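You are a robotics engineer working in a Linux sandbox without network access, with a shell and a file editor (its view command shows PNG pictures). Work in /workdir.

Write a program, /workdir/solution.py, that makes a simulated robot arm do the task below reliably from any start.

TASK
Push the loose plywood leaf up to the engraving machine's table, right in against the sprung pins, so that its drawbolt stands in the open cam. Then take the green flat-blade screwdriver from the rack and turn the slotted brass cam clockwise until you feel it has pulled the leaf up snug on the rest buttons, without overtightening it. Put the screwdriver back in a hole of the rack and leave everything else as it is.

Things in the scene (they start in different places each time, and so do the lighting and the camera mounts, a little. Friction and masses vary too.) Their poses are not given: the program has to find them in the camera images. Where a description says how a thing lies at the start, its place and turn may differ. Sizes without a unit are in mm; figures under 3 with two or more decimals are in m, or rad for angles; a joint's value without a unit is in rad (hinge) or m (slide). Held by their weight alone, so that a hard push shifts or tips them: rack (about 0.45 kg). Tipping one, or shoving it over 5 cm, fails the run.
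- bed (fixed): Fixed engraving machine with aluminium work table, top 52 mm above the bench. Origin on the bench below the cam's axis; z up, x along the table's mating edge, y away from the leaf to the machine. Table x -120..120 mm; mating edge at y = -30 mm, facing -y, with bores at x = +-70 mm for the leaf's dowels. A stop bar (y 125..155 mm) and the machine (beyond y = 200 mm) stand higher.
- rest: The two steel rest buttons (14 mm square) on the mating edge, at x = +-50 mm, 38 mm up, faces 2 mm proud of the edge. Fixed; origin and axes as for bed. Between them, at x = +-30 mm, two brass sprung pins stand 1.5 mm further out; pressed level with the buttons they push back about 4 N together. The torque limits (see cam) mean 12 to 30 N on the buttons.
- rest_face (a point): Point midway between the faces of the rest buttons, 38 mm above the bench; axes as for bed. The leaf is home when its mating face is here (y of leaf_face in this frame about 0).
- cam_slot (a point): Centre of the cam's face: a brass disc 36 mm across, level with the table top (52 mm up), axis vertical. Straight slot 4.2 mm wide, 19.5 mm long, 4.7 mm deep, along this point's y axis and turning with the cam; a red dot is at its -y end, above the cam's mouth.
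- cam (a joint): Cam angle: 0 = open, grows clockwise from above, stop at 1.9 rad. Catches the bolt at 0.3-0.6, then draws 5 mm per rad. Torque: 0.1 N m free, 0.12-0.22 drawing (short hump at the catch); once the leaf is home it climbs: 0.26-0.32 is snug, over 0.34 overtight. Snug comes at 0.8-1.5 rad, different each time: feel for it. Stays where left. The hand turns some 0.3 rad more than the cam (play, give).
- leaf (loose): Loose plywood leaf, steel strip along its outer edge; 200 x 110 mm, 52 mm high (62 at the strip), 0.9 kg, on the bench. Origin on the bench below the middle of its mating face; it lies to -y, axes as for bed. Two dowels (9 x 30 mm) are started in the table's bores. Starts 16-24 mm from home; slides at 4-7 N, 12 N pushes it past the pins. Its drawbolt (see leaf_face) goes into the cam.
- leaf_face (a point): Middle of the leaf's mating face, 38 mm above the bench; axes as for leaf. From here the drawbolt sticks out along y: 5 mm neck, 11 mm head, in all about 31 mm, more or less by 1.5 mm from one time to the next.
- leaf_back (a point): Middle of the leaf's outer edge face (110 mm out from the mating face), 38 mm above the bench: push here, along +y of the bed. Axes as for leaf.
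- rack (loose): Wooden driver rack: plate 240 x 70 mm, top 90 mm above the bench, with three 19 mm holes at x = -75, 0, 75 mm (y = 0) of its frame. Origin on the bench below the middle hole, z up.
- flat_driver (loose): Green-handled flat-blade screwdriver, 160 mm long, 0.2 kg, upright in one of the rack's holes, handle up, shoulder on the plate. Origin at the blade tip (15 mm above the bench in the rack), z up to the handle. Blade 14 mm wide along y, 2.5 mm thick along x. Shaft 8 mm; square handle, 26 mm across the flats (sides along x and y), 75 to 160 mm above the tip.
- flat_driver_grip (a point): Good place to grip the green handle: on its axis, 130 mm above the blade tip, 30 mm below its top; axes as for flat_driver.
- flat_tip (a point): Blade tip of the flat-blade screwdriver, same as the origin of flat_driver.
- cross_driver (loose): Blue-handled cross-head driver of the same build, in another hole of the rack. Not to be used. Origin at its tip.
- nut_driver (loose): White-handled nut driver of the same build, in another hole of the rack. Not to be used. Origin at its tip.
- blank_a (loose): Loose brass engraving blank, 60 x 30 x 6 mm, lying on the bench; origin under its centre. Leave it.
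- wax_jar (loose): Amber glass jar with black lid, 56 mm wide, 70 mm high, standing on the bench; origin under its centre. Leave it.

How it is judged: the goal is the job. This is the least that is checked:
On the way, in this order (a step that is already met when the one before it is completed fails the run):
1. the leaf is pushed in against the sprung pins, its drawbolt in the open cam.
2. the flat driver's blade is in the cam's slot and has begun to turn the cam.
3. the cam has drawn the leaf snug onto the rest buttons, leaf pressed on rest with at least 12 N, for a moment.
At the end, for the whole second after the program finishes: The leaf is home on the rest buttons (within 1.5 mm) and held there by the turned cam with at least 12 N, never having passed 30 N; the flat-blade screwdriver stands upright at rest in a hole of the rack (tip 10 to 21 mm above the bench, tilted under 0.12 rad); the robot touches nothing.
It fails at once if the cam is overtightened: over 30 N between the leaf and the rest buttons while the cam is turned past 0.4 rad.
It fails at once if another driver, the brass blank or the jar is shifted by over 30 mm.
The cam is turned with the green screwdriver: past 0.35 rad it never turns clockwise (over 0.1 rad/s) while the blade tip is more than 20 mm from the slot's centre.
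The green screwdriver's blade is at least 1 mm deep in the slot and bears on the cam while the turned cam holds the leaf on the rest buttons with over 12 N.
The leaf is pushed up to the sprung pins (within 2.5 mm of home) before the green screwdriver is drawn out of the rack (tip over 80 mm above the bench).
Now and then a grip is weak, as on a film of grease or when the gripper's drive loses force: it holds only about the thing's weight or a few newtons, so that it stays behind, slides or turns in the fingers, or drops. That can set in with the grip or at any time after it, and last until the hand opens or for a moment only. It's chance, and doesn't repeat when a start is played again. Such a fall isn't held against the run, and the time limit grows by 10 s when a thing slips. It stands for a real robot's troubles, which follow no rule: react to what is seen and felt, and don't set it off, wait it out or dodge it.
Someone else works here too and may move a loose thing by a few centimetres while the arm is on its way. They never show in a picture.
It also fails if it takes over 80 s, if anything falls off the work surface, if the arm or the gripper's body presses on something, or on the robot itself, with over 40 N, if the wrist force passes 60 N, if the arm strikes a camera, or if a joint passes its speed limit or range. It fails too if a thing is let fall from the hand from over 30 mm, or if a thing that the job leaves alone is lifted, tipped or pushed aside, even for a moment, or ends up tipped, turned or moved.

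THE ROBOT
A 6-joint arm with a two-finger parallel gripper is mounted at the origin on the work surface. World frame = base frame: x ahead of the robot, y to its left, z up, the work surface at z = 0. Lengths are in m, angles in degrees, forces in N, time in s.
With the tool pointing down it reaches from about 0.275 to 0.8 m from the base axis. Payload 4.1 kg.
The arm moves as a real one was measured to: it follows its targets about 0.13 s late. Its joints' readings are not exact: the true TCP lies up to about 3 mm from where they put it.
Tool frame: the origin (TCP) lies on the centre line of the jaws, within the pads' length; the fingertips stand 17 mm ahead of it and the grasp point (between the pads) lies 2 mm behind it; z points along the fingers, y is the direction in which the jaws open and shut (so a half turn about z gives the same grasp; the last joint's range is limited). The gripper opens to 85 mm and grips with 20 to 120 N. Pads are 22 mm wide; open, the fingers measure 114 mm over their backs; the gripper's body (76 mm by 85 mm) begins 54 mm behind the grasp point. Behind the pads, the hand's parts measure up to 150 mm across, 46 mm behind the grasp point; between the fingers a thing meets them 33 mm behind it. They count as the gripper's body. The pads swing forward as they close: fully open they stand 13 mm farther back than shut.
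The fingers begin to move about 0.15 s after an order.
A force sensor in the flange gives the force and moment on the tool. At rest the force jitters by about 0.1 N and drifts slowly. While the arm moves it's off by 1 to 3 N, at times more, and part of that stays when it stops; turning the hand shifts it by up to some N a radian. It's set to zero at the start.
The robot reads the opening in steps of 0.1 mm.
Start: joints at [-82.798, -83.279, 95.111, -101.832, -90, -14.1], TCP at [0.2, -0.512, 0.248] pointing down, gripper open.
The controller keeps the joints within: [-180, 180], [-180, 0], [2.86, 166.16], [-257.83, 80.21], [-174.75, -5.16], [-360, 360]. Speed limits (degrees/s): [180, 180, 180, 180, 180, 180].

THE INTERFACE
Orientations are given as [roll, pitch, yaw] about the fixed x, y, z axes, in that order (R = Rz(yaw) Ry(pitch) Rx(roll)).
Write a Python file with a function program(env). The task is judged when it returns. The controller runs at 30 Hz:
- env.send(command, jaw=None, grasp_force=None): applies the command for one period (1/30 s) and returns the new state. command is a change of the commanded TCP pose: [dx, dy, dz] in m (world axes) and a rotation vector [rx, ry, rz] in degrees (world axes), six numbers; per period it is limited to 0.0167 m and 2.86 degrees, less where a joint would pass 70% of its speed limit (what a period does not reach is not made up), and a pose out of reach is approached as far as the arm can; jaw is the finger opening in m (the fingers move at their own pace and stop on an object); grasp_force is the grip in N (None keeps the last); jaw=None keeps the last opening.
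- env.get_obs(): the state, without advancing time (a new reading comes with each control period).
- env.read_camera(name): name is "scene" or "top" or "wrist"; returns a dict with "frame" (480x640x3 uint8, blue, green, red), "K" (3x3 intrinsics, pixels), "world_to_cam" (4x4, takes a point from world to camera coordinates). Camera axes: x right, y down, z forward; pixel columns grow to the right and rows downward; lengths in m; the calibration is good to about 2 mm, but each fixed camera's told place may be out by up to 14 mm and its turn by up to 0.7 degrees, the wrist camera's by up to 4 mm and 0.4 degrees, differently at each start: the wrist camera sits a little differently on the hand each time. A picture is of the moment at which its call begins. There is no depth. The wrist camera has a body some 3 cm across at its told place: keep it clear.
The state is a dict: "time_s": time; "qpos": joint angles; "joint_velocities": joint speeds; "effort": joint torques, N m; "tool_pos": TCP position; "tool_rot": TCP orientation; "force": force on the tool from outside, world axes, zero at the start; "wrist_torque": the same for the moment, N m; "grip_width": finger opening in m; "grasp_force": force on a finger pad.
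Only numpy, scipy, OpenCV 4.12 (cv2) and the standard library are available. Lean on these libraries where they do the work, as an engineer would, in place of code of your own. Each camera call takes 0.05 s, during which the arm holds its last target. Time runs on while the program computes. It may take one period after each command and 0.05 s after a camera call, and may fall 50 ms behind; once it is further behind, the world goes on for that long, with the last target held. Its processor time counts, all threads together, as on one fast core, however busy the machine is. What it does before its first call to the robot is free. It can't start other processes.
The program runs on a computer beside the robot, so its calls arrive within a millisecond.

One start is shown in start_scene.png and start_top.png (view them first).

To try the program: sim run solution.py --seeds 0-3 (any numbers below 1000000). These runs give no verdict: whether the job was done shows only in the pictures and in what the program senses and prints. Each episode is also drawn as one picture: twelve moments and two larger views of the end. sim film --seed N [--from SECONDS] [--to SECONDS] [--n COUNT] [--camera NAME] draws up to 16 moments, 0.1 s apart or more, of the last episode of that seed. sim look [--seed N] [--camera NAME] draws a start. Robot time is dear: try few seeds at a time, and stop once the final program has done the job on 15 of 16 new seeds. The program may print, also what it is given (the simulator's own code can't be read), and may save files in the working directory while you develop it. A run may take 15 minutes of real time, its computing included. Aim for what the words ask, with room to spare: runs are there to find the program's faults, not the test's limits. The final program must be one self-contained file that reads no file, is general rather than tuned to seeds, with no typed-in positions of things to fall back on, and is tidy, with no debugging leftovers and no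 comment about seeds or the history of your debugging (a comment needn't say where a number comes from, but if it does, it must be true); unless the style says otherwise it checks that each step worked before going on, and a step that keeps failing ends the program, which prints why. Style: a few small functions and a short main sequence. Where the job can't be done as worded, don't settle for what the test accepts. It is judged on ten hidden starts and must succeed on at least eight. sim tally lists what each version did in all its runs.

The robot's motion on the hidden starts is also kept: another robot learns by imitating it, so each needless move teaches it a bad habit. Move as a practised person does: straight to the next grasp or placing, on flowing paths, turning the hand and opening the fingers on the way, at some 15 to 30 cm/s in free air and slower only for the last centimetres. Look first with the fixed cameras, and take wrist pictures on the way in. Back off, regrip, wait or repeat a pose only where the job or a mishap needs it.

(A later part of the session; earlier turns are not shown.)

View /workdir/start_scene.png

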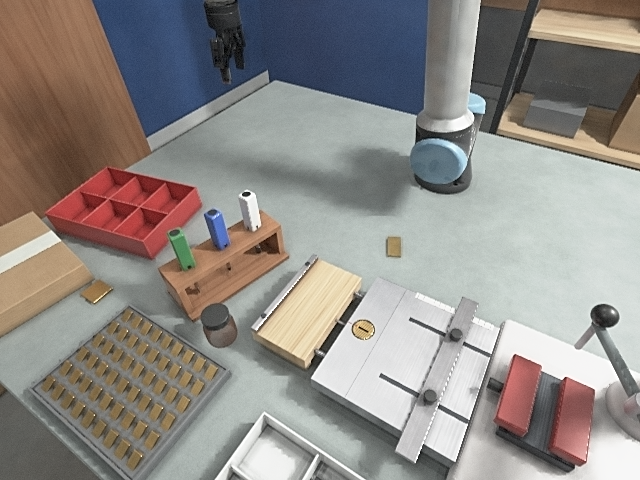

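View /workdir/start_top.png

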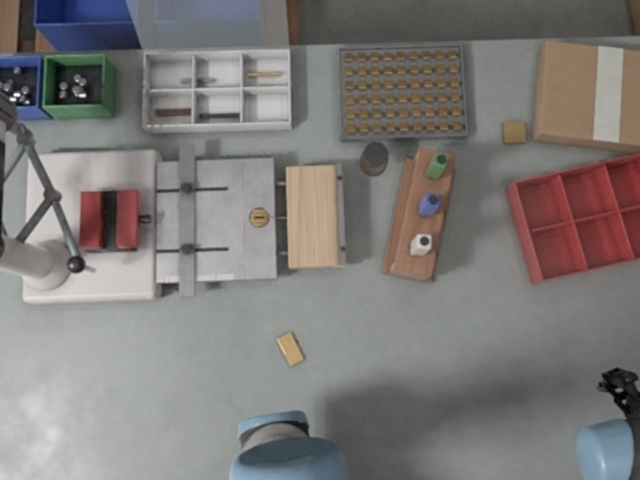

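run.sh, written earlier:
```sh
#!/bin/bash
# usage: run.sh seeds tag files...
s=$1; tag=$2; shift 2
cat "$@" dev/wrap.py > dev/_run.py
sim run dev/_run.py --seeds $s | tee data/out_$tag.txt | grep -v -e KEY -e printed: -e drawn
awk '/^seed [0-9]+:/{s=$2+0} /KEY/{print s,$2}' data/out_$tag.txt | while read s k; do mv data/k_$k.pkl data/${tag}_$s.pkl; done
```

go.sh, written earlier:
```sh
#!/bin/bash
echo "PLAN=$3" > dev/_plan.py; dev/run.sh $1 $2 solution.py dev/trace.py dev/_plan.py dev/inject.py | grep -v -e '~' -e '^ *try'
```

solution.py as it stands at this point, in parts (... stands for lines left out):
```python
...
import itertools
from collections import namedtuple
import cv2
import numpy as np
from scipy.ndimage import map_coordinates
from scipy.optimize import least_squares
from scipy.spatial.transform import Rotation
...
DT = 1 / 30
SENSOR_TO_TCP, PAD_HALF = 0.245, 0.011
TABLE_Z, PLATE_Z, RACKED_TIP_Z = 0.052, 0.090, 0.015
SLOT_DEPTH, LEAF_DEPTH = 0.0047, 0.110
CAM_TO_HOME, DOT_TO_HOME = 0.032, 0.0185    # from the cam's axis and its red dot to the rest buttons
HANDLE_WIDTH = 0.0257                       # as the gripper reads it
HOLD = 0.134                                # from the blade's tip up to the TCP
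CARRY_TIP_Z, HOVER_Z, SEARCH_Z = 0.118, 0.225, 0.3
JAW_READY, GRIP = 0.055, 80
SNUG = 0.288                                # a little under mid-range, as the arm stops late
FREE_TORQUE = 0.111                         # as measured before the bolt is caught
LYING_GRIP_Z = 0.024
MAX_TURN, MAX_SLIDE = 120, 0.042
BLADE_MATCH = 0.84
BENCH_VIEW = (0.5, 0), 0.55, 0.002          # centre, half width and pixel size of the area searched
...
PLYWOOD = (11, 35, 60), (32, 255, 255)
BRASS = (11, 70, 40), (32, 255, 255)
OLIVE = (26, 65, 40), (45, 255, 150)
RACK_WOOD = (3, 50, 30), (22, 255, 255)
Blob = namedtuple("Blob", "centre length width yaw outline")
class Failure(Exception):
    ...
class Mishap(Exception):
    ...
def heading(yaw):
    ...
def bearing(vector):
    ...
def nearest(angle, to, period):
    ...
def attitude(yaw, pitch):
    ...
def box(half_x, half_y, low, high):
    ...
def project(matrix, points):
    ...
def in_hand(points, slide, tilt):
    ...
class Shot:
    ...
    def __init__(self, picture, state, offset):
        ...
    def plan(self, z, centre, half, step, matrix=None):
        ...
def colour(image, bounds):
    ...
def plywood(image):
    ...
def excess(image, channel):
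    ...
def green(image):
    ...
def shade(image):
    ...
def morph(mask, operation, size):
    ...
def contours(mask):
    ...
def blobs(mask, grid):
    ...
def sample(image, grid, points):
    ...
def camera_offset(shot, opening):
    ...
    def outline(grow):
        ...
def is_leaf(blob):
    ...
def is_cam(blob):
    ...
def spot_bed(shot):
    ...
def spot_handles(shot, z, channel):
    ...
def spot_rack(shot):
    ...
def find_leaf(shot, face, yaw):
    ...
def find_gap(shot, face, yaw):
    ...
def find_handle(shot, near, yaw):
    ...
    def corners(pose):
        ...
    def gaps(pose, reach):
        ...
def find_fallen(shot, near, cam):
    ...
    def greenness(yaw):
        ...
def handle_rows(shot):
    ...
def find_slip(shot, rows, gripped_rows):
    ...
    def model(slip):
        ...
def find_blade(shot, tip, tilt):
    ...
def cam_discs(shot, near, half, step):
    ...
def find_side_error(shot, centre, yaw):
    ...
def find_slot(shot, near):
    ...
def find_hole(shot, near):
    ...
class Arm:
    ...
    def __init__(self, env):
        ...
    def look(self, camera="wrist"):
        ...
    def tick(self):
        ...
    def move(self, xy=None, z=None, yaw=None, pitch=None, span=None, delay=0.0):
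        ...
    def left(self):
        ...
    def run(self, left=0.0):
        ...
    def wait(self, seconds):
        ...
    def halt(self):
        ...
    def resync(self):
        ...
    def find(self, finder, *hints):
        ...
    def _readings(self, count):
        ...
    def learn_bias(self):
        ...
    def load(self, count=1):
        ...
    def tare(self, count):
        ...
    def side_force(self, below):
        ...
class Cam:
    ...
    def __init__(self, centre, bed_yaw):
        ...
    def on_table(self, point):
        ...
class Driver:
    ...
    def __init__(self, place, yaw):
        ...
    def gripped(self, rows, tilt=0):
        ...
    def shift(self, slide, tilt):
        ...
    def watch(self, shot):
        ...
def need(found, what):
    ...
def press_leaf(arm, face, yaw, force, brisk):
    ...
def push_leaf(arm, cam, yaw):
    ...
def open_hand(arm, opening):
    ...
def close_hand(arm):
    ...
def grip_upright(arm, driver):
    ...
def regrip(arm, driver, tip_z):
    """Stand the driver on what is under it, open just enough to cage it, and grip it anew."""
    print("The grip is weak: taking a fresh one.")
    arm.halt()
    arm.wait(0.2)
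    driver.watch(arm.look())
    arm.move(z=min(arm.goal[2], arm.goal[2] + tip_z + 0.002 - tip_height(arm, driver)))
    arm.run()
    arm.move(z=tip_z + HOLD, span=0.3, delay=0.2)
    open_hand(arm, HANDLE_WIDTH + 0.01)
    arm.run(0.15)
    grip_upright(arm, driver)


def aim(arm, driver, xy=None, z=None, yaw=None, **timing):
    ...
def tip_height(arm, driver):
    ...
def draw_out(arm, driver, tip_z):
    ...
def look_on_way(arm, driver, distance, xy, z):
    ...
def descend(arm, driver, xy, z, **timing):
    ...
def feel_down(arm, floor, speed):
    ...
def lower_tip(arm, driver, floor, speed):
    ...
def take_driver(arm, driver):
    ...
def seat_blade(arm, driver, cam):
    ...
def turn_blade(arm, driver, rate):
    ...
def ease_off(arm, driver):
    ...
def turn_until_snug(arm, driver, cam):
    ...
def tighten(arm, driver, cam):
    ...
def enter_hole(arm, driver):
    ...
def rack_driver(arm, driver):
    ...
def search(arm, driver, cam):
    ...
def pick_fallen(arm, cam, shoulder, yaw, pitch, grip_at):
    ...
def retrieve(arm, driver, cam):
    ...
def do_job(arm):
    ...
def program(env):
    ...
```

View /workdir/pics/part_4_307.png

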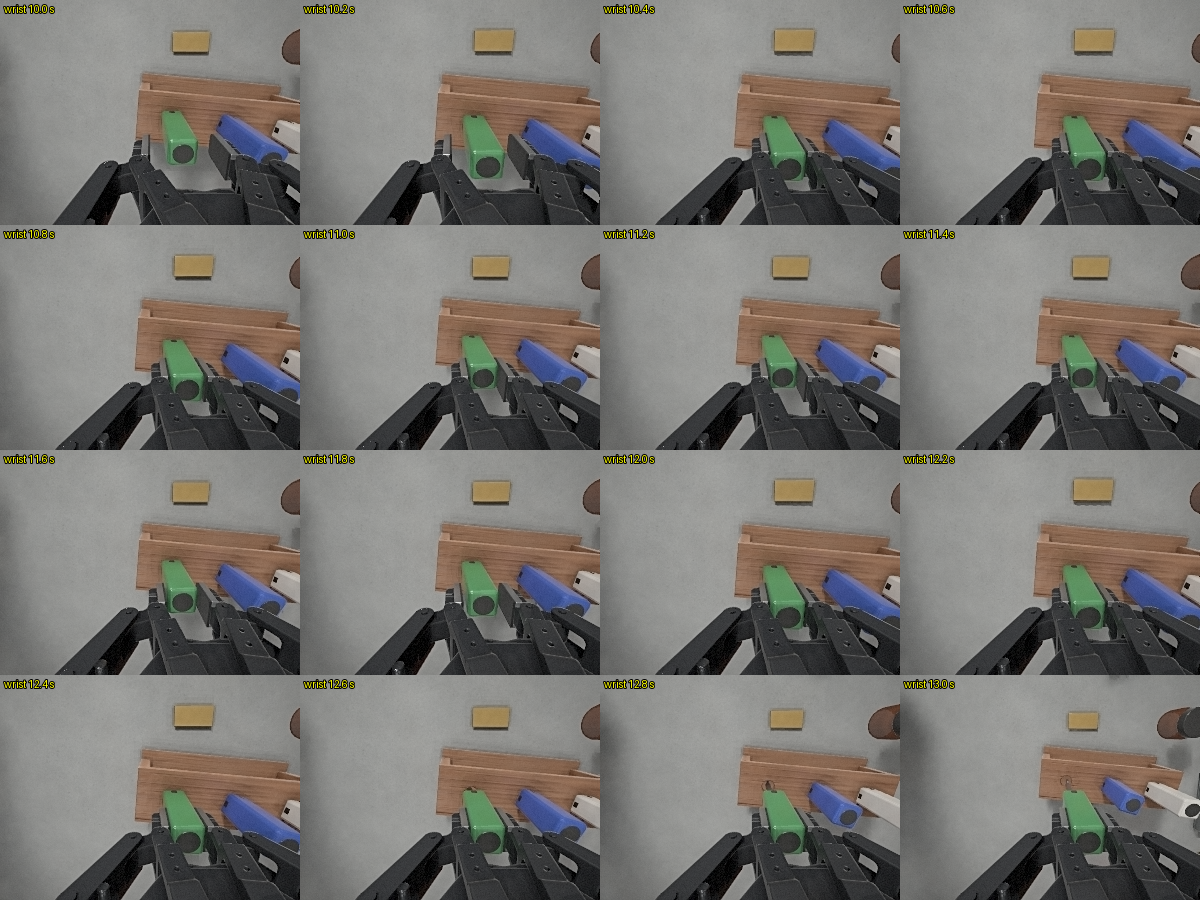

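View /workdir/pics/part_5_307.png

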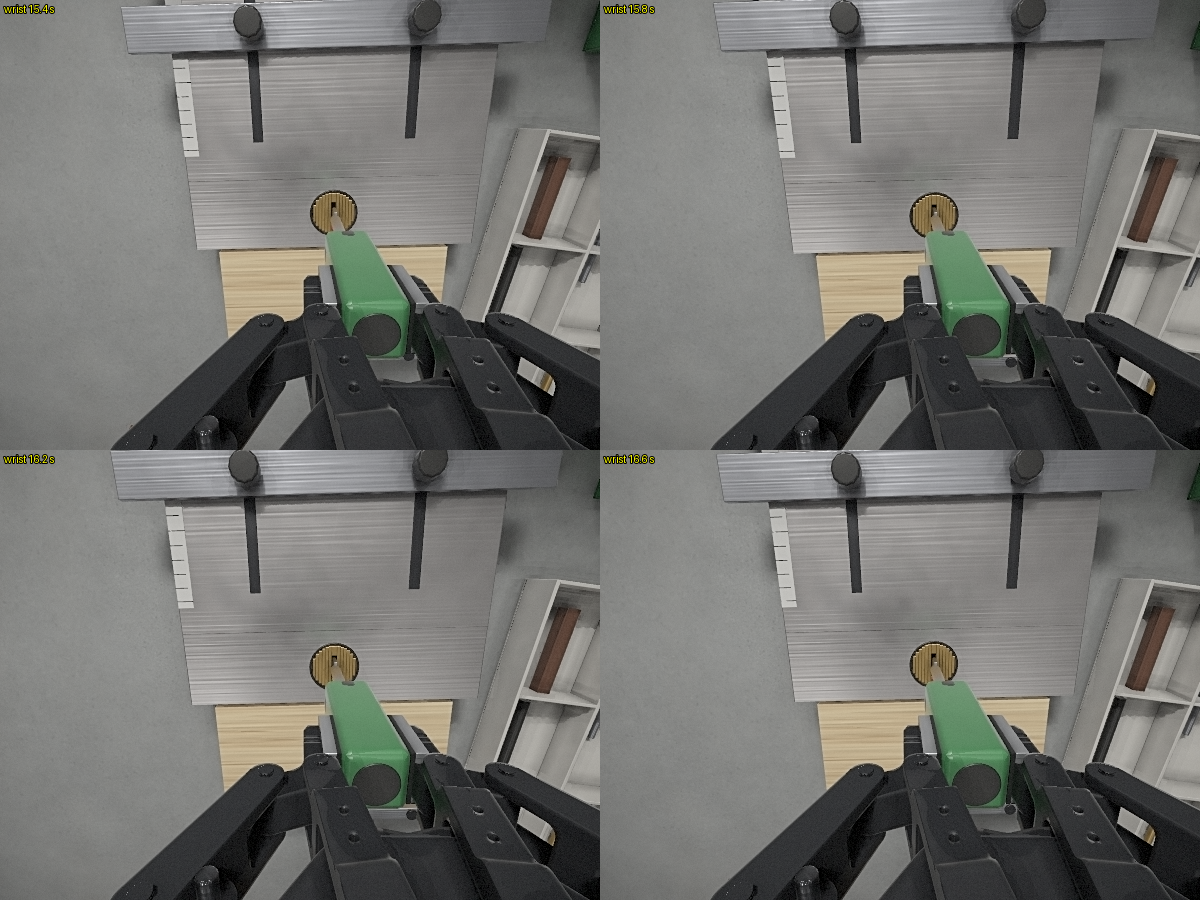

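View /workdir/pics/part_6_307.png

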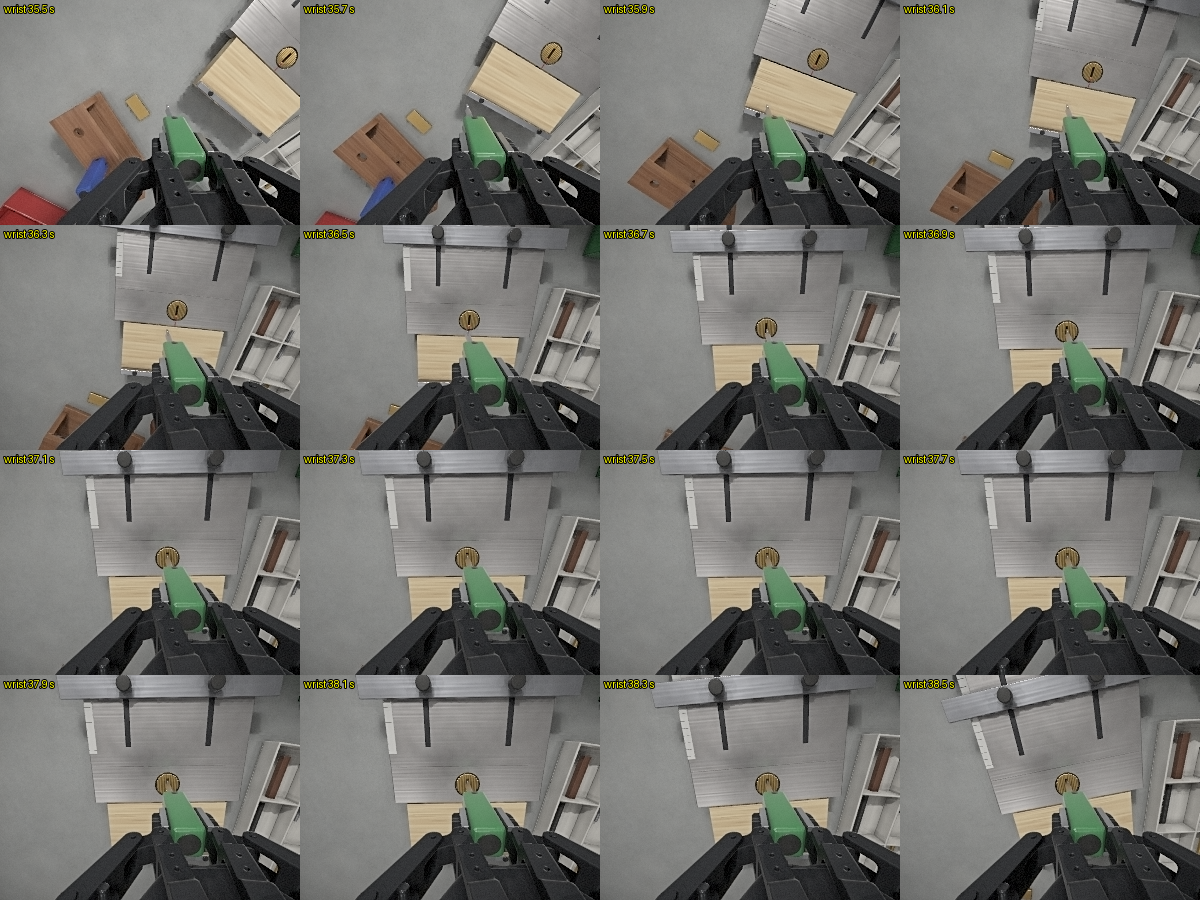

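```bash
cd /workdir && dev/run.sh 307 k solution.py dev/trace.py; cat dev/wrap.py; cat dev/go.sh
```

```text
seed 307: ran (25.42 s)
  peaks (forces smoothed over 0.04 s; joint_speed as a share of its limit): {'wrist_N': 15.46, 'joint_speed': 0.21}
      find_gap 0.00070000000000002
      find_handle (array([ 0.4287, -0.1787]), np.float64(81.94032097723776))
      find_handle (array([ 0.4284, -0.1786]), np.float64(82.29287852093033))
      find_blade (0.44, array([0.0018, 0.004 , 0.134 ]), 90)
      find_blade (0.92, array([-0.    ,  0.0002,  0.134 ]), 0)
      find_slot (array([0.595 , 0.2019]), np.float32(-81.51358))
      find_side_error -0.00038335511697085503
      lower_tip (True, np.float64(0.0479))
      turn_until_snug (True, 61, np.float64(0.286))
      find_blade (0.55, array([0.0048, 0.003 , 0.134 ]), 90)
      find_blade (0.8, array([-0.0016,  0.001 ,  0.134 ]), 0)
      find_hole [ 0.4304 -0.1786]
      find_blade (0.38, array([ 0.0016, -0.0008,  0.134 ]), 0)
      find_hole [ 0.4294 -0.1786]
      lower_tip (False, np.float64(0.0853))
      lower_tip (True, np.float64(0.0153))
      find_handle (array([ 0.4291, -0.1783]), np.float64(165.42817696497335))
    Done: the leaf is snug at 0.287 N m and the driver is back in the rack.
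1 run


import pickle as _pk, traceback as _tb
_program = program
class _Env:
    def __init__(s, env): s.e=env; s.log=[]; s.pics=[]; s.cmd=np.zeros(6)
    def get_obs(s): return s.e.get_obs()
    def send(s,c,jaw=None,grasp_force=None):
        o=s.e.send(c,jaw,grasp_force); s.cmd=s.cmd+c; s.log.append(dict(o,cmd=s.cmd)); return o
    def read_camera(s,n):
        o=s.e.get_obs(); c=s.e.read_camera(n); s.pics.append(dict(c,obs=o,tag=n)); return c
def program(env):
    np.set_printoptions(precision=4,suppress=True,linewidth=160)
    e=_Env(env)
    try: _program(e)
    except Exception: _tb.print_exc()
    for n in ('wrist','top','scene'): e.read_camera(n)
    key=f"{abs(e.pics[-1]['world_to_cam'][0,3])*1e5:.0f}"
    print('KEY',key)
    _pk.dump((e.log,e.pics),open(f"/workdir/data/k_{key}.pkl","wb"))
#!/bin/bash
echo "PLAN=$3" > dev/_plan.py; dev/run.sh $1 $2 solution.py dev/trace.py dev/_plan.py dev/inject.py | grep -v -e '~' -e '^ *try'
```

```bash
cd /workdir && cat dev/inject.py; ls data/*.pkl | tr '\n' ' '; cat dev/reg.py | head -30
```

```text

# fault injection for development: loosen the jaws at a chosen moment
_p0 = program
class _Inj:
    def __init__(s, env): s.e=env; s.t0=None; s.state=0; s.n=0; s.key=None
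    def get_obs(s): return s.e.get_obs()
    def read_camera(s,n):
        c=s.e.read_camera(n)
        if n=='top' and s.key is None: s.key=int(abs(c['world_to_cam'][0,3])*1e5); s.when,s.ticks,s.open=PLAN[s.key%len(PLAN)]; print('INJECT',s.when,s.ticks,s.open)
        return c
    def send(s,c,jaw=None,grasp_force=None):
        o=s.e.get_obs()
        if s.t0 is None and o['grasp_force']>20 and o['grip_width']>.02: s.t0=o['time_s']
        if s.state==0 and s.t0 is not None and eval(s.when,{},dict(t=o['time_s']-s.t0,yaw=o['tool_rot'][2],x=o['tool_pos'][0],y=o['tool_pos'][1],z=o['tool_pos'][2],vz=c[2],rz=c[5])): s.state=1; print('inject at',o['time_s'])
        if s.state==1:
            s.n+=1
            if jaw>.03 or s.n>s.ticks: s.state=2
            else: jaw=s.open
        o=s.e.send(c,jaw,grasp_force)
        return o
def program(env): _p0(_Inj(env))
data/a_2.pkl data/a_3.pkl data/a_4.pkl data/b_10.pkl data/b_11.pkl data/b_12.pkl data/b_5.pkl data/b_6.pkl data/b_7.pkl data/b_8.pkl data/b_9.pkl data/c_13.pkl data/c_9.pkl data/cap_1799214621204079345.pkl data/cap_1799214622308555525.pkl data/cap_1799214634368151320.pkl data/cap_1799214634389132165.pkl data/cap_1799214635743876395.pkl data/cap_1799214635970877183.pkl data/cap_1799214640432592378.pkl data/cap_1799214640781278285.pkl data/cap_1799214642154448769.pkl data/cap_1799214642671685079.pkl data/cap_1799214646082225510.pkl data/cap_1799214646404375675.pkl data/d_14.pkl data/d_15.pkl data/d_17.pkl data/e2_2.pkl data/e2_3.pkl data/e2_4.pkl data/f_18.pkl data/f_19.pkl data/g_20.pkl data/g_21.pkl data/g_22.pkl data/g_23.pkl data/g_24.pkl data/h_100.pkl data/h_101.pkl data/h_102.pkl data/h_103.pkl data/h_104.pkl data/h_105.pkl data/h_106.pkl data/h_107.pkl data/i_107.pkl data/i_108.pkl data/i_109.pkl data/i_110.pkl data/i_111.pkl data/i_112.pkl data/i_113.pkl data/j_25.pkl data/j_26.pkl data/k_307.pkl data/s1_4510.pkl data/s1_7359.pkl import sys;sys.path.insert(0,'.');sys.path.insert(0,'dev')
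from solution import *
import pickle,glob,time,os
np.set_printoptions(precision=3,suppress=True,linewidth=200)
for f in sorted(glob.glob('data/cap*')):
    d=pickle.load(open(f,'rb')); r=spot_rack(Shot(d['top'],d['obs'],np.zeros(3))); assert r and r[0][1]<-.1
for f in sorted(glob.glob(sys.argv[1])):
    log,pics=pickle.load(open(f,'rb'))
    off=camera_offset(Shot(pics[0],pics[0]['obs'],np.zeros(3)),.0854)
    top=Shot(pics[1],pics[1]['obs'],np.zeros(3)); h,y=spot_rack(top); y=nearest(y,90,180)
    wood=colour(top.plan(0.14, h, 0.04, 0.002)[0], RACK_WOOD).mean()
    W=[p for p in pics if p['tag']=='wrist']; st=[];rows=[]
    for p in W:
        o=p['obs']; S=Shot(p,o,off)
        if .05<o['grip_width']<.06 and np.linalg.norm(o['tool_pos'][:2]-h)<.08:
            r=find_handle(S,h,y); st.append(None if r is None else round(r[1]))
        if .024<o['grip_width']<.027 and abs(o['tool_rot'][1])<5 and o['tool_pos'][2]>.1:
            r=handle_rows(S); rows.append(r if r is not None else np.zeros(2))
    rows=np.array(rows)
    print(f[5:-4],h,round(y),round(wood),st,*( (rows-rows[0]).T.astype(int) if len(rows) else ''))
```

```bash
cd /workdir && python3 dev/reg.py 'data/[hik]_*.pkl'; python3 - <<'E'
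import pickle,numpy as np,glob
for f in sorted(glob.glob('data/[dghik]_*.pkl')):
    log,_=pickle.load(open(f,'rb'))
    g=np.array([o['grasp_force'] for o in log]);w=np.array([o['grip_width'] for o in log]);z=np.array([o['tool_pos'][2] for o in log]);fz=np.array([o['force'][2] for o in log])
    idx=[i for i in range(3,len(log)-8) if g[i]>5 and g[i-1]<=5 and .022<w[i]<.03 and w[i-5]>.028]
    print(f,[(round(log[i]['time_s'],1),'dz %.1f'%((z[i]-z[i:i+5].min())*1e3),'fz %.0f'%fz[i:i+8].max()) for i in idx])
E
```

```text
h_100 [ 0.498 -0.327] 94 147 [91, 93, 89, 89] [0 0 1 2 1 4] [ 0 -1  0  0  0  1]
h_101 [ 0.36  -0.333] 74 150 [71, 71, 75, 75] [ 0 -1 -1  0 -1  2] [0 0 0 0 0 0]
h_102 [ 0.593 -0.198] 92 149 [86, 83, 116, 116] [ 0  0  0 -3 -2 -3 -2] [ 0  0  0 -8 -7 -7 -7]
h_103 [ 0.546 -0.317] 106 120 [94, 94, 112, 112] [ 0  0  0 -5 -5 -5 -4] [  0   0   0 -13 -13 -13 -13]
h_104 [ 0.381 -0.393] 102 141 [98, 94, None, 82] [0 0 0 3 1 3] [ 0  0 -1  0  0  0]
h_105 [ 0.552 -0.176] 82 189 [82, 83, 103, 103] [ 0  0 -1  0 -1  1] [0 0 0 2 0 1]
h_106 [ 0.512 -0.262] 78 140 [76, 77, 86, 86] [ 0  0  0 -1 -1  0] [0 0 1 0 0 1]
h_107 [ 0.503 -0.304] 76 146 [73, 72, 93, 93] [ 0  0 -1 -1  1  1  1] [0 0 0 0 1 1 1]
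i_107 [ 0.503 -0.304] 76 146 [73, 72, 93, 93] [ 0  0 -1 -1  1  1  1] [0 0 0 0 1 1 1]
i_108 [ 0.484 -0.309] 75 123 [70, 70, 98, 97] [ 0  0  0 -1  0 -1  0] [0 1 1 1 1 1 2]
i_109 [ 0.392 -0.277] 81 156 [70, 71, 92, 91] [0 0 0 0 1 0 0] [0 0 0 1 0 0 0]
i_110 [ 0.568 -0.196] 95 134 [100, 101, 108, 107] [ 0  0  0 -1  1  0  0] [ 0  0  1  1 -1 -1  0]
i_111 [ 0.367 -0.357] 87 142 [91, 91, 74, 74] [ 0  0 -1 -2 -1  0  4] [0 0 0 0 0 0 0]
i_112 [ 0.463 -0.302] 100 149 [110, 110, 95, 95] [ 0 -4 -5 -1 -1 -1 -2  0 -1  1] [  0 -10 -10  -2  -2  -2  -2   0  -1   0]
i_113 [ 0.433 -0.303] 78 157 [87, 87, 91, 91] [ 0 -4 -5 -2 -2 -2 -2 -1 -2  0] [  0 -11 -11  -2  -3  -3  -2  -4  -3  -4]
k_307 [ 0.432 -0.165] 76 197 [82, 82, 75, 76] [0 0 0 0 1 1 4] [ 0  0 -1  0  1  0  1]
data/d_14.pkl [(9.7, 'dz 0.0', 'fz 7'), (26.8, 'dz 0.0', 'fz 6'), (41.4, 'dz 0.0', 'fz 3')]
data/d_15.pkl [(9.2, 'dz 0.0', 'fz 6'), (17.6, 'dz 0.0', 'fz 6'), (32.2, 'dz 0.0', 'fz 3'), (45.2, 'dz 0.0', 'fz 6')]
data/d_17.pkl [(9.3, 'dz 0.0', 'fz 8')]
data/g_20.pkl [(10.0, 'dz 0.0', 'fz 6'), (11.6, 'dz 0.0', 'fz 30')]
data/g_21.pkl [(9.5, 'dz 0.0', 'fz 6')]
data/g_22.pkl [(9.2, 'dz 0.0', 'fz 10')]
data/g_23.pkl [(9.2, 'dz 0.0', 'fz 5'), (18.0, 'dz 0.0', 'fz 4'), (34.4, 'dz 0.0', 'fz 4'), (45.9, 'dz 0.0', 'fz 4'), (56.5, 'dz 0.0', 'fz 6')]
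data/g_24.pkl [(9.3, 'dz 0.0', 'fz 5'), (25.8, 'dz 0.0', 'fz 6'), (38.5, 'dz 0.0', 'fz 2')]
data/h_100.pkl [(9.4, 'dz 0.0', 'fz 7')]
data/h_101.pkl [(9.5, 'dz 0.0', 'fz 7')]
data/h_102.pkl [(8.9, 'dz 0.0', 'fz 6')]
data/h_103.pkl [(9.6, 'dz 0.0', 'fz 4')]
data/h_104.pkl [(10.0, 'dz 0.0', 'fz 6')]
data/h_105.pkl [(9.5, 'dz 0.0', 'fz 6')]
data/h_106.pkl [(9.8, 'dz 0.0', 'fz 7')]
data/h_107.pkl [(9.6, 'dz 0.0', 'fz 6')]
data/i_107.pkl [(9.6, 'dz 0.0', 'fz 6')]
data/i_108.pkl [(9.3, 'dz 0.0', 'fz 6')]
data/i_109.pkl [(9.9, 'dz 0.0', 'fz 8')]
data/i_110.pkl [(8.8, 'dz 0.0', 'fz 5')]
data/i_111.pkl [(9.6, 'dz 0.0', 'fz 7')]
data/i_112.pkl [(9.8, 'dz 0.0', 'fz 6'), (11.4, 'dz 0.0', 'fz 25')]
data/i_113.pkl [(8.5, 'dz 0.0', 'fz 8'), (10.2, 'dz 0.0', 'fz 26')]
data/k_307.pkl [(10.4, 'dz 0.0', 'fz 7')]
```

```bash
cd /workdir && python3 - <<'E'
import pickle,numpy as np
log,_=pickle.load(open('data/i_112.pkl','rb'))
for o in log:
    if 10.7<o['time_s']<11.8: print('%.2f z %.4f w %.4f g %.0f fz %.1f'%(o['time_s'],o['tool_pos'][2],o['grip_width'],o['grasp_force'],o['force'][2]))
E
cp solution.py dev/solution_v88.py
```

```text
10.72 z 0.1680 w 0.0252 g 82 fz -1.4
10.75 z 0.1660 w 0.0252 g 82 fz -1.8
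10.78 z 0.1639 w 0.0252 g 82 fz -1.0
10.82 z 0.1618 w 0.0252 g 82 fz -2.2
10.85 z 0.1601 w 0.0252 g 82 fz -1.8
10.88 z 0.1589 w 0.0252 g 82 fz -1.8
10.92 z 0.1581 w 0.0252 g 82 fz -2.2
10.95 z 0.1577 w 0.0252 g 82 fz -1.9
10.98 z 0.1574 w 0.0265 g 0 fz 0.5
11.02 z 0.1574 w 0.0311 g 0 fz 0.9
11.05 z 0.1574 w 0.0351 g 0 fz 0.4
11.08 z 0.1573 w 0.0357 g 0 fz 0.6
11.12 z 0.1572 w 0.0357 g 0 fz 1.0
11.15 z 0.1568 w 0.0357 g 0 fz 0.7
11.18 z 0.1562 w 0.0357 g 0 fz 0.4
11.22 z 0.1553 w 0.0357 g 0 fz -0.0
11.25 z 0.1542 w 0.0357 g 0 fz 0.6
11.28 z 0.1530 w 0.0357 g 0 fz 1.0
11.32 z 0.1518 w 0.0357 g 0 fz 0.9
11.35 z 0.1508 w 0.0343 g 0 fz 0.9
11.38 z 0.1501 w 0.0297 g 0 fz 1.0
11.42 z 0.1496 w 0.0253 g 60 fz 25.1
11.45 z 0.1497 w 0.0252 g 79 fz 8.9
11.48 z 0.1497 w 0.0252 g 79 fz 10.6
11.52 z 0.1497 w 0.0252 g 79 fz 11.1
11.55 z 0.1497 w 0.0252 g 79 fz 11.7
11.63 z 0.1496 w 0.0252 g 79 fz 7.2
11.67 z 0.1496 w 0.0252 g 79 fz 6.1
11.70 z 0.1497 w 0.0255 g 49 fz -0.8
11.73 z 0.1500 w 0.0256 g 38 fz -2.2
11.77 z 0.1509 w 0.0256 g 36 fz -2.2
```

```bash
cd /workdir && python3 - <<'E'
s=open('solution.py').read()
a="""    open_hand(arm, HANDLE_WIDTH + 0.01)
    arm.run(0.15)
"""
assert s.count(a)==1
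s=s.replace(a,"""    open_hand(arm, HANDLE_WIDTH + 0.01)
    arm.run()
    arm.wait(0.1)                               # the hand lags, and must be down before the pads meet the handle
""")
open('solution.py','w').write(s)
E
awk 'length>120' solution.py; dev/go.sh 307 m "[('t>0.1',16,.029)]"; python3 dev/reg.py 'data/m_*.pkl'
```

```text
seed 307: ran (27.6 s)
  peaks (forces smoothed over 0.04 s; joint_speed as a share of its limit): {'wrist_N': 15.46, 'joint_speed': 0.21}
    INJECT t>0.1 16 0.029
      find_gap 0.00070000000000002
      find_handle (array([ 0.4287, -0.1787]), np.float64(82.01434430932903))
      find_handle (array([ 0.4284, -0.1786]), np.float64(82.05997426159018))
    inject at 10.5833
      find_slip [ 0.009  -0.1105]
      find_blade (0.37, array([0.0001, 0.004 , 0.143 ]), 90)
    The grip is weak: taking a fresh one.
      find_slip [ 0.0235 -0.3269]
      find_blade (0.37, array([-0.0005,  0.004 ,  0.1575]), 90)
      find_blade (0.46, array([0.0016, 0.004 , 0.134 ]), 90)
      find_blade (0.91, array([-0.    ,  0.0002,  0.134 ]), 0)
      find_slot (array([0.5949, 0.2017]), np.float32(-81.31311))
      find_side_error -0.00036788499269858367
      lower_tip (True, np.float64(0.0478))
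      turn_until_snug (True, 61, np.float64(0.307))
      find_blade (0.51, array([0.0048, 0.003 , 0.134 ]), 90)
      find_blade (0.8, array([-0.0012,  0.0008,  0.134 ]), 0)
      find_hole [ 0.4304 -0.1786]
      find_blade (0.35, array([ 0.0036, -0.0014,  0.134 ]), 0)
      find_hole [ 0.4294 -0.1786]
      lower_tip (False, np.float64(0.0853))
      lower_tip (True, np.float64(0.0151))
      find_handle (array([ 0.4293, -0.1783]), np.float64(165.01968267492944))
    Done: the leaf is snug at 0.305 N m and the driver is back in the rack.
1 run
m_307 [ 0.432 -0.165] 76 197 [82, 82, 75, 76] [0 0 0 0 0 1 1 4] [ 0 -1 -1 -1 -1  1  1  0]
```

```bash
cd /workdir && sim run solution.py --seeds 400-407 | grep -v printed:
```

```text
seed 400: ran (25.7 s)
  peaks (forces smoothed over 0.04 s; joint_speed as a share of its limit): {'wrist_N': 17.43, 'joint_speed': 0.28}
    Done: the leaf is snug at 0.290 N m and the driver is back in the rack.
seed 401: ran (25.93 s)
  peaks (forces smoothed over 0.04 s; joint_speed as a share of its limit): {'wrist_N': 15.29, 'joint_speed': 0.25}
    Done: the leaf is snug at 0.292 N m and the driver is back in the rack.
seed 402: ran (25.83 s)
  peaks (forces smoothed over 0.04 s; joint_speed as a share of its limit): {'wrist_N': 17.24, 'joint_speed': 0.32}
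    Done: the leaf is snug at 0.298 N m and the driver is back in the rack.
seed 403: ran (26.33 s)
  peaks (forces smoothed over 0.04 s; joint_speed as a share of its limit): {'wrist_N': 16.91, 'joint_speed': 0.24}
    Done: the leaf is snug at 0.293 N m and the driver is back in the rack.
seed 404: ran (23.77 s)
  peaks (forces smoothed over 0.04 s; joint_speed as a share of its limit): {'wrist_N': 15.28, 'joint_speed': 0.28}
    Done: the leaf is snug at 0.315 N m and the driver is back in the rack.
seed 405: ran (23.05 s)
  peaks (forces smoothed over 0.04 s; joint_speed as a share of its limit): {'wrist_N': 15.38, 'joint_speed': 0.34}
    Done: the leaf is snug at 0.281 N m and the driver is back in the rack.
seed 406: ran (25.0 s)
  peaks (forces smoothed over 0.04 s; joint_speed as a share of its limit): {'wrist_N': 16.29, 'joint_speed': 0.24}
    Done: the leaf is snug at 0.304 N m and the driver is back in the rack.
seed 407: ran (24.0 s)
  peaks (forces smoothed over 0.04 s; joint_speed as a share of its limit): {'wrist_N': 16.87, 'joint_speed': 0.26}
    Done: the leaf is snug at 0.288 N m and the driver is back in the rack.
seed 400 drawn, picture: /workdir/pics/film_98_400.png
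seed 401 drawn, picture: /workdir/pics/film_98_401.png
seed 402 drawn, picture: /workdir/pics/film_98_402.png
seed 403 drawn, picture: /workdir/pics/film_98_403.png
seed 404 drawn, picture: /workdir/pics/film_98_404.png
seed 405 drawn, picture: /workdir/pics/film_98_405.png
seed 406 drawn, picture: /workdir/pics/film_98_406.png
seed 407 drawn, picture: /workdir/pics/film_98_407.png
8 run
```

```bash
cd /workdir && sim run solution.py --seeds 408-415 | grep -v printed:
```

View /workdir/pics/film_98_404.png

```text
seed 408: ran (23.83 s)
  peaks (forces smoothed over 0.04 s; joint_speed as a share of its limit): {'wrist_N': 16.87, 'joint_speed': 0.32}
    Done: the leaf is snug at 0.294 N m and the driver is back in the rack.
seed 409: ran (24.4 s)
  peaks (forces smoothed over 0.04 s; joint_speed as a share of its limit): {'wrist_N': 16.05, 'joint_speed': 0.3}
    Done: the leaf is snug at 0.293 N m and the driver is back in the rack.
seed 410: ran (23.77 s)
  peaks (forces smoothed over 0.04 s; joint_speed as a share of its limit): {'wrist_N': 16.81, 'joint_speed': 0.27}
    Done: the leaf is snug at 0.290 N m and the driver is back in the rack.
seed 411: ran (26.2 s)
  peaks (forces smoothed over 0.04 s; joint_speed as a share of its limit): {'wrist_N': 16.27, 'joint_speed': 0.34}
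    Done: the leaf is snug at 0.298 N m and the driver is back in the rack.
seed 412: ran (25.37 s)
  peaks (forces smoothed over 0.04 s; joint_speed as a share of its limit): {'wrist_N': 16.38, 'joint_speed': 0.32}
    Done: the leaf is snug at 0.293 N m and the driver is back in the rack.
seed 413: ran (23.0 s)
  peaks (forces smoothed over 0.04 s; joint_speed as a share of its limit): {'wrist_N': 17.94, 'joint_speed': 0.34}
    Done: the leaf is snug at 0.295 N m and the driver is back in the rack.
seed 414: ran (23.67 s)
  peaks (forces smoothed over 0.04 s; joint_speed as a share of its limit): {'wrist_N': 15.52, 'joint_speed': 0.3}
    Done: the leaf is snug at 0.308 N m and the driver is back in the rack.
seed 415: ran (23.33 s)
  peaks (forces smoothed over 0.04 s; joint_speed as a share of its limit): {'wrist_N': 15.41, 'joint_speed': 0.33}
    Done: the leaf is snug at 0.298 N m and the driver is back in the rack.
seed 408 drawn, picture: /workdir/pics/film_106_408.png
seed 409 drawn, picture: /workdir/pics/film_106_409.png
seed 410 drawn, picture: /workdir/pics/film_106_410.png
seed 411 drawn, picture: /workdir/pics/film_106_411.png
seed 412 drawn, picture: /workdir/pics/film_106_412.png
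seed 413 drawn, picture: /workdir/pics/film_106_413.png
seed 414 drawn, picture: /workdir/pics/film_106_414.png
seed 415 drawn, picture: /workdir/pics/film_106_415.png
8 run
```

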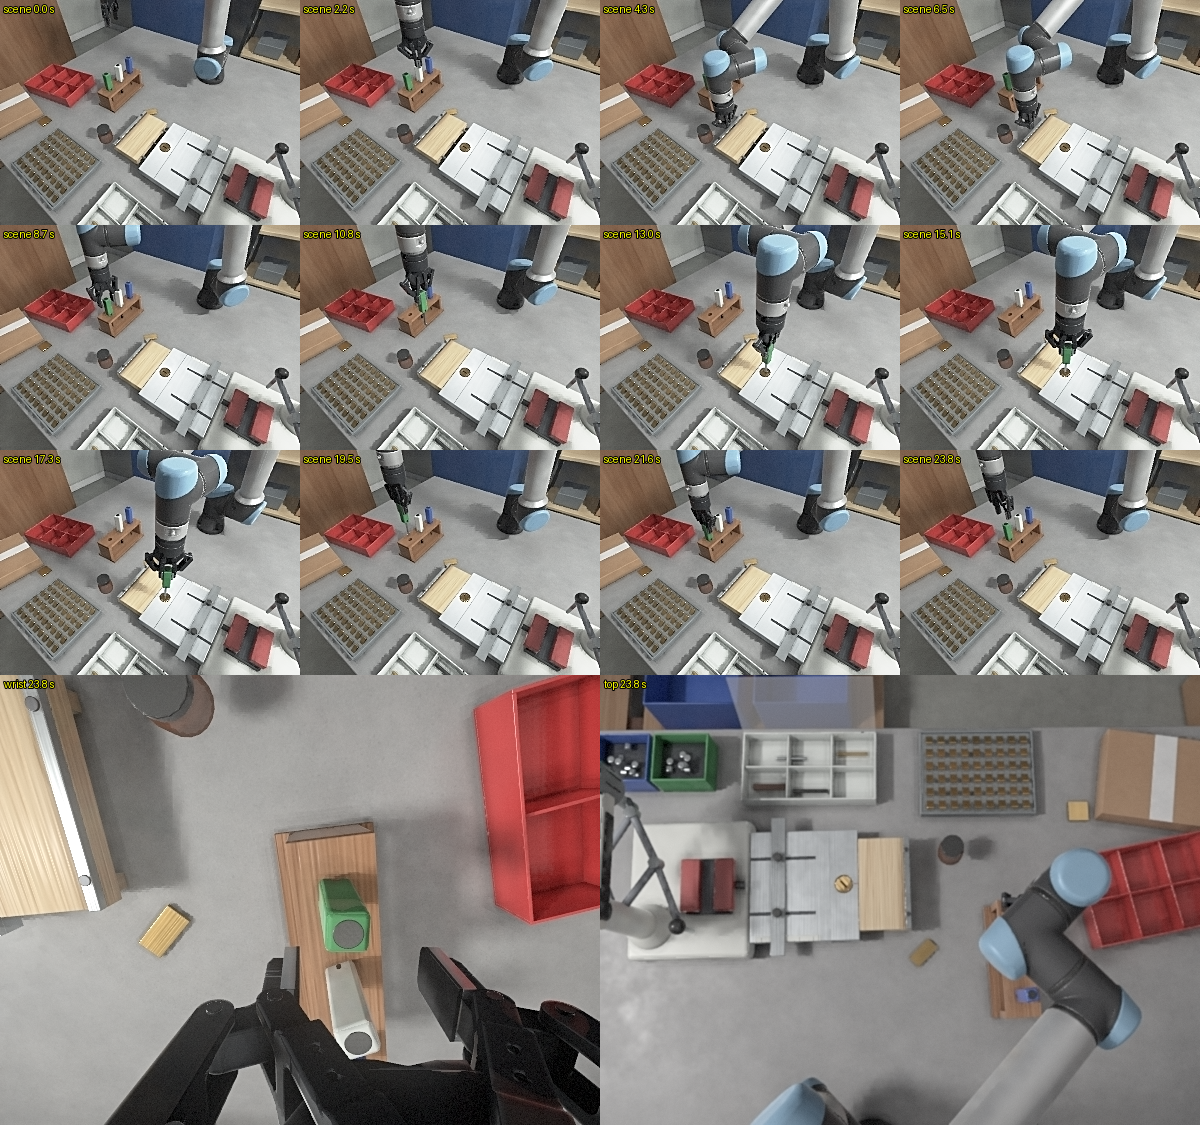

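```bash
cd /workdir && python3 - <<'E'
import cv2,numpy as np,glob
fs=sorted(glob.glob('pics/film_98_4*.png')+glob.glob('pics/film_106_4*.png'),key=lambda f:f[-7:])
T=[]
for f in fs:
    im=cv2.imread(f); t=np.hstack([im[:225,:300],im[450:675,900:1200]]); cv2.putText(t,f[-7:-4],(250,215),0,.7,(0,0,255),2); T.append(t)
cv2.imwrite('pics/ends.png',np.vstack([np.hstack(T[i:i+3]) if i+3<=16 else np.hstack([T[15],0*T[0],0*T[0]]) for i in range(0,16,3)]))
E
sim tally | tail -15
```

View /workdir/pics/ends.png

```text
versions 1-21: 50 runs
version 22, dev/_run.py: 1 runs, on seeds 23; peak wrist force 17 N, highest fall 34 mm, largest shift of a thing to be left alone 0 mm
version 23, dev/_run.py: 1 runs, on seeds 24; peak wrist force 18 N, highest fall 24 mm, largest shift of a thing to be left alone 0 mm
version 24, dev/_run.py: 8 runs, on seeds 100-107; peak wrist force 18 N, highest fall 0 mm, largest shift of a thing to be left alone 0 mm
version 25, dev/_run.py: 7 runs, on seeds 107-113; peak wrist force 19 N, highest fall 0 mm, largest shift of a thing to be left alone 0 mm
version 26, solution.py: 8 runs, on seeds 200-207; peak wrist force 20 N, highest fall 0 mm, largest shift of a thing to be left alone 0 mm
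version 27, dev/_run.py: 2 runs, on seeds 25-26; peak wrist force 68 N, highest fall 87 mm, largest shift of a thing to be left alone 9 mm
version 28, dev/_run.py: 2 runs, on seeds 25-26; peak wrist force 22 N, highest fall 49 mm, largest shift of a thing to be left alone 2 mm
version 29, dev/_run.py: 1 runs, on seeds 25; peak wrist force 16 N, highest fall 49 mm, largest shift of a thing to be left alone 0 mm
version 30, solution.py: 8 runs, on seeds 300-307; peak wrist force 34 N, highest fall 0 mm, largest shift of a thing to be left alone 0 mm
version 31, dev/_run.py: 1 runs, on seeds 307; peak wrist force 16 N, highest fall 0 mm, largest shift of a thing to be left alone 0 mm
version 32, dev/_run.py: 1 runs, on seeds 307; peak wrist force 16 N, highest fall 0 mm, largest shift of a thing to be left alone 0 mm
version 33, solution.py as it stands: 16 runs, on seeds 400-415; peak wrist force 18 N, highest fall 0 mm, largest shift of a thing to be left alone 0 mm
```

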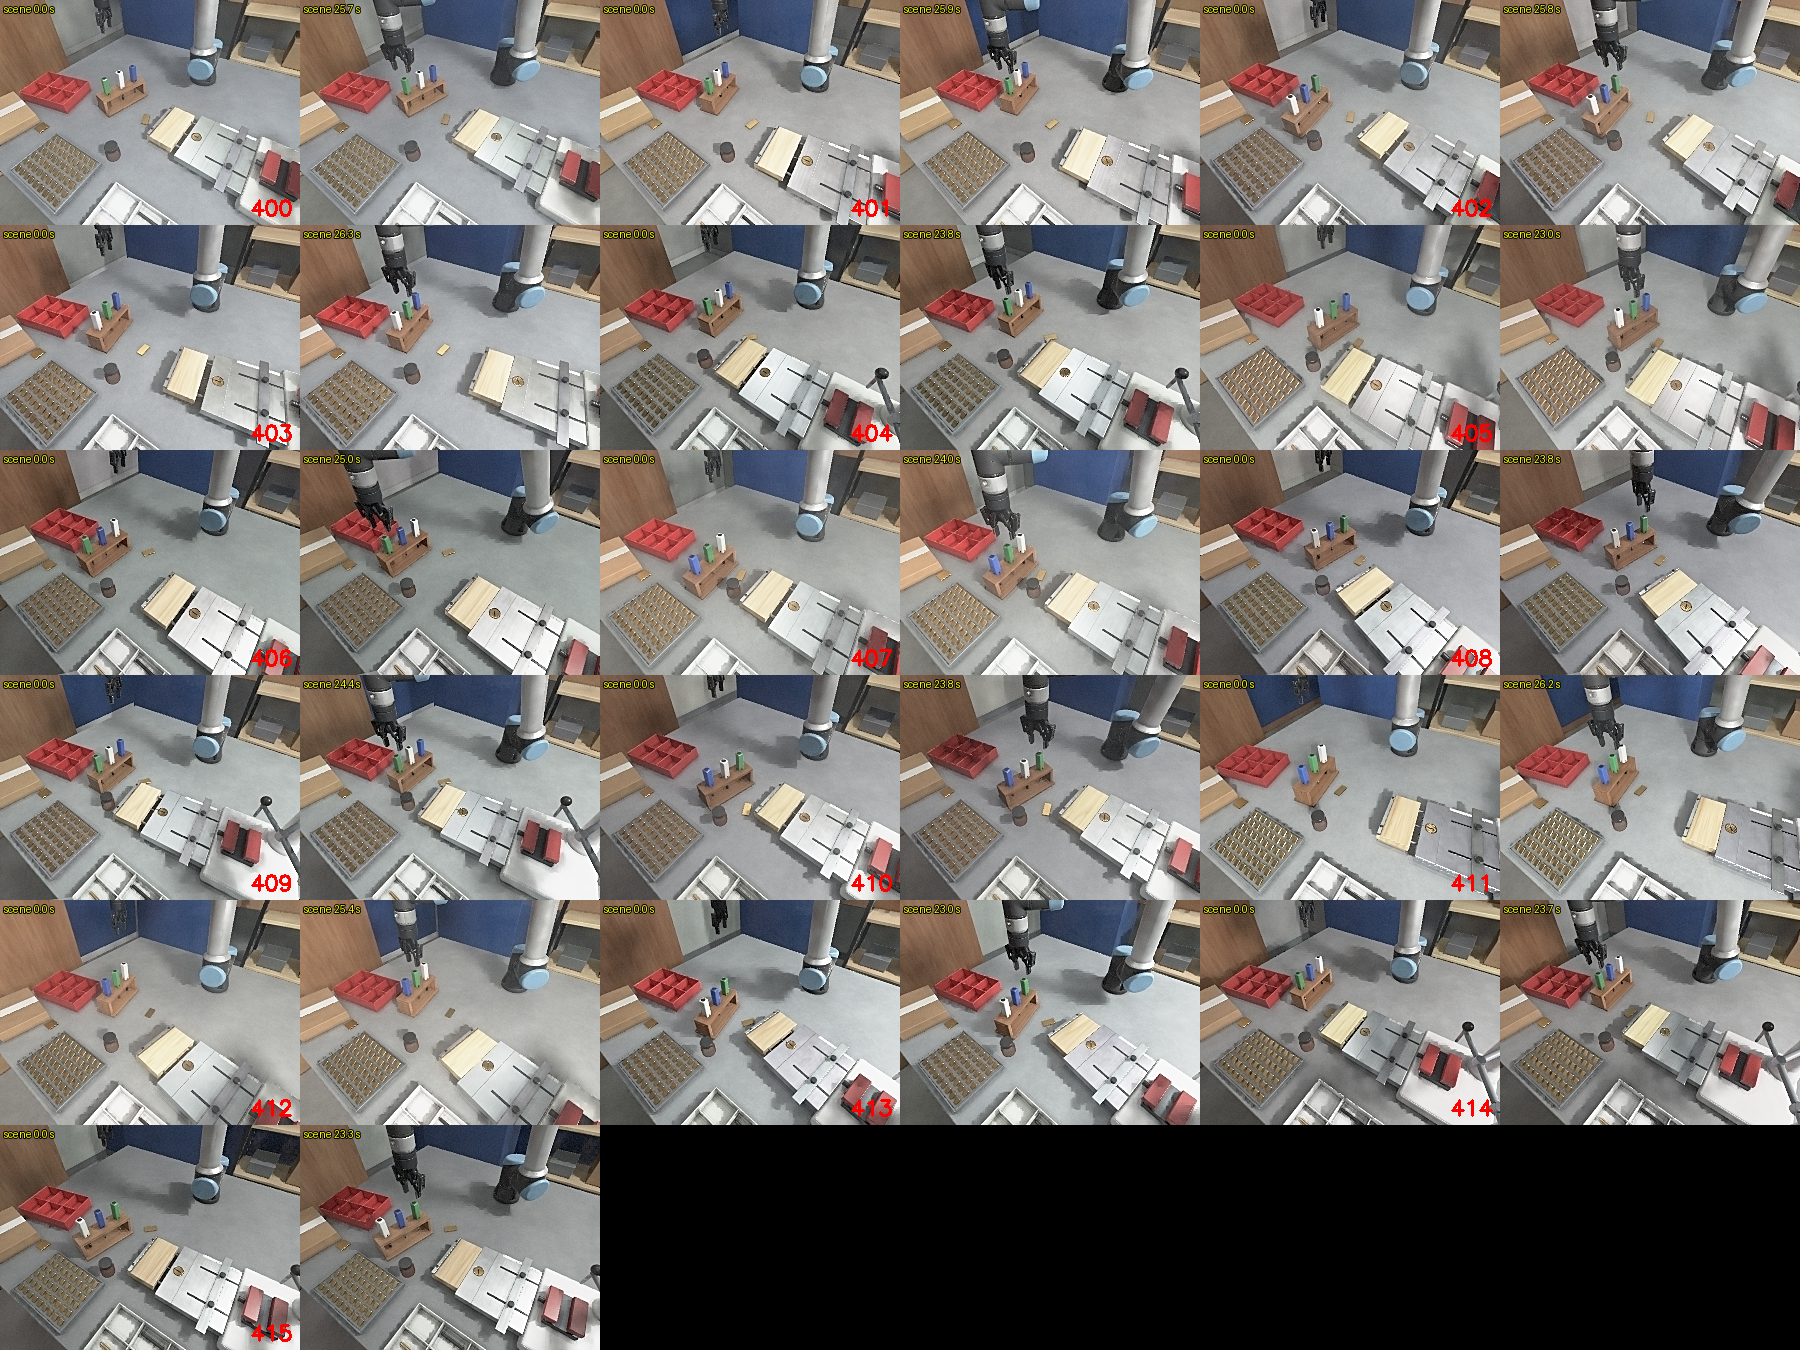

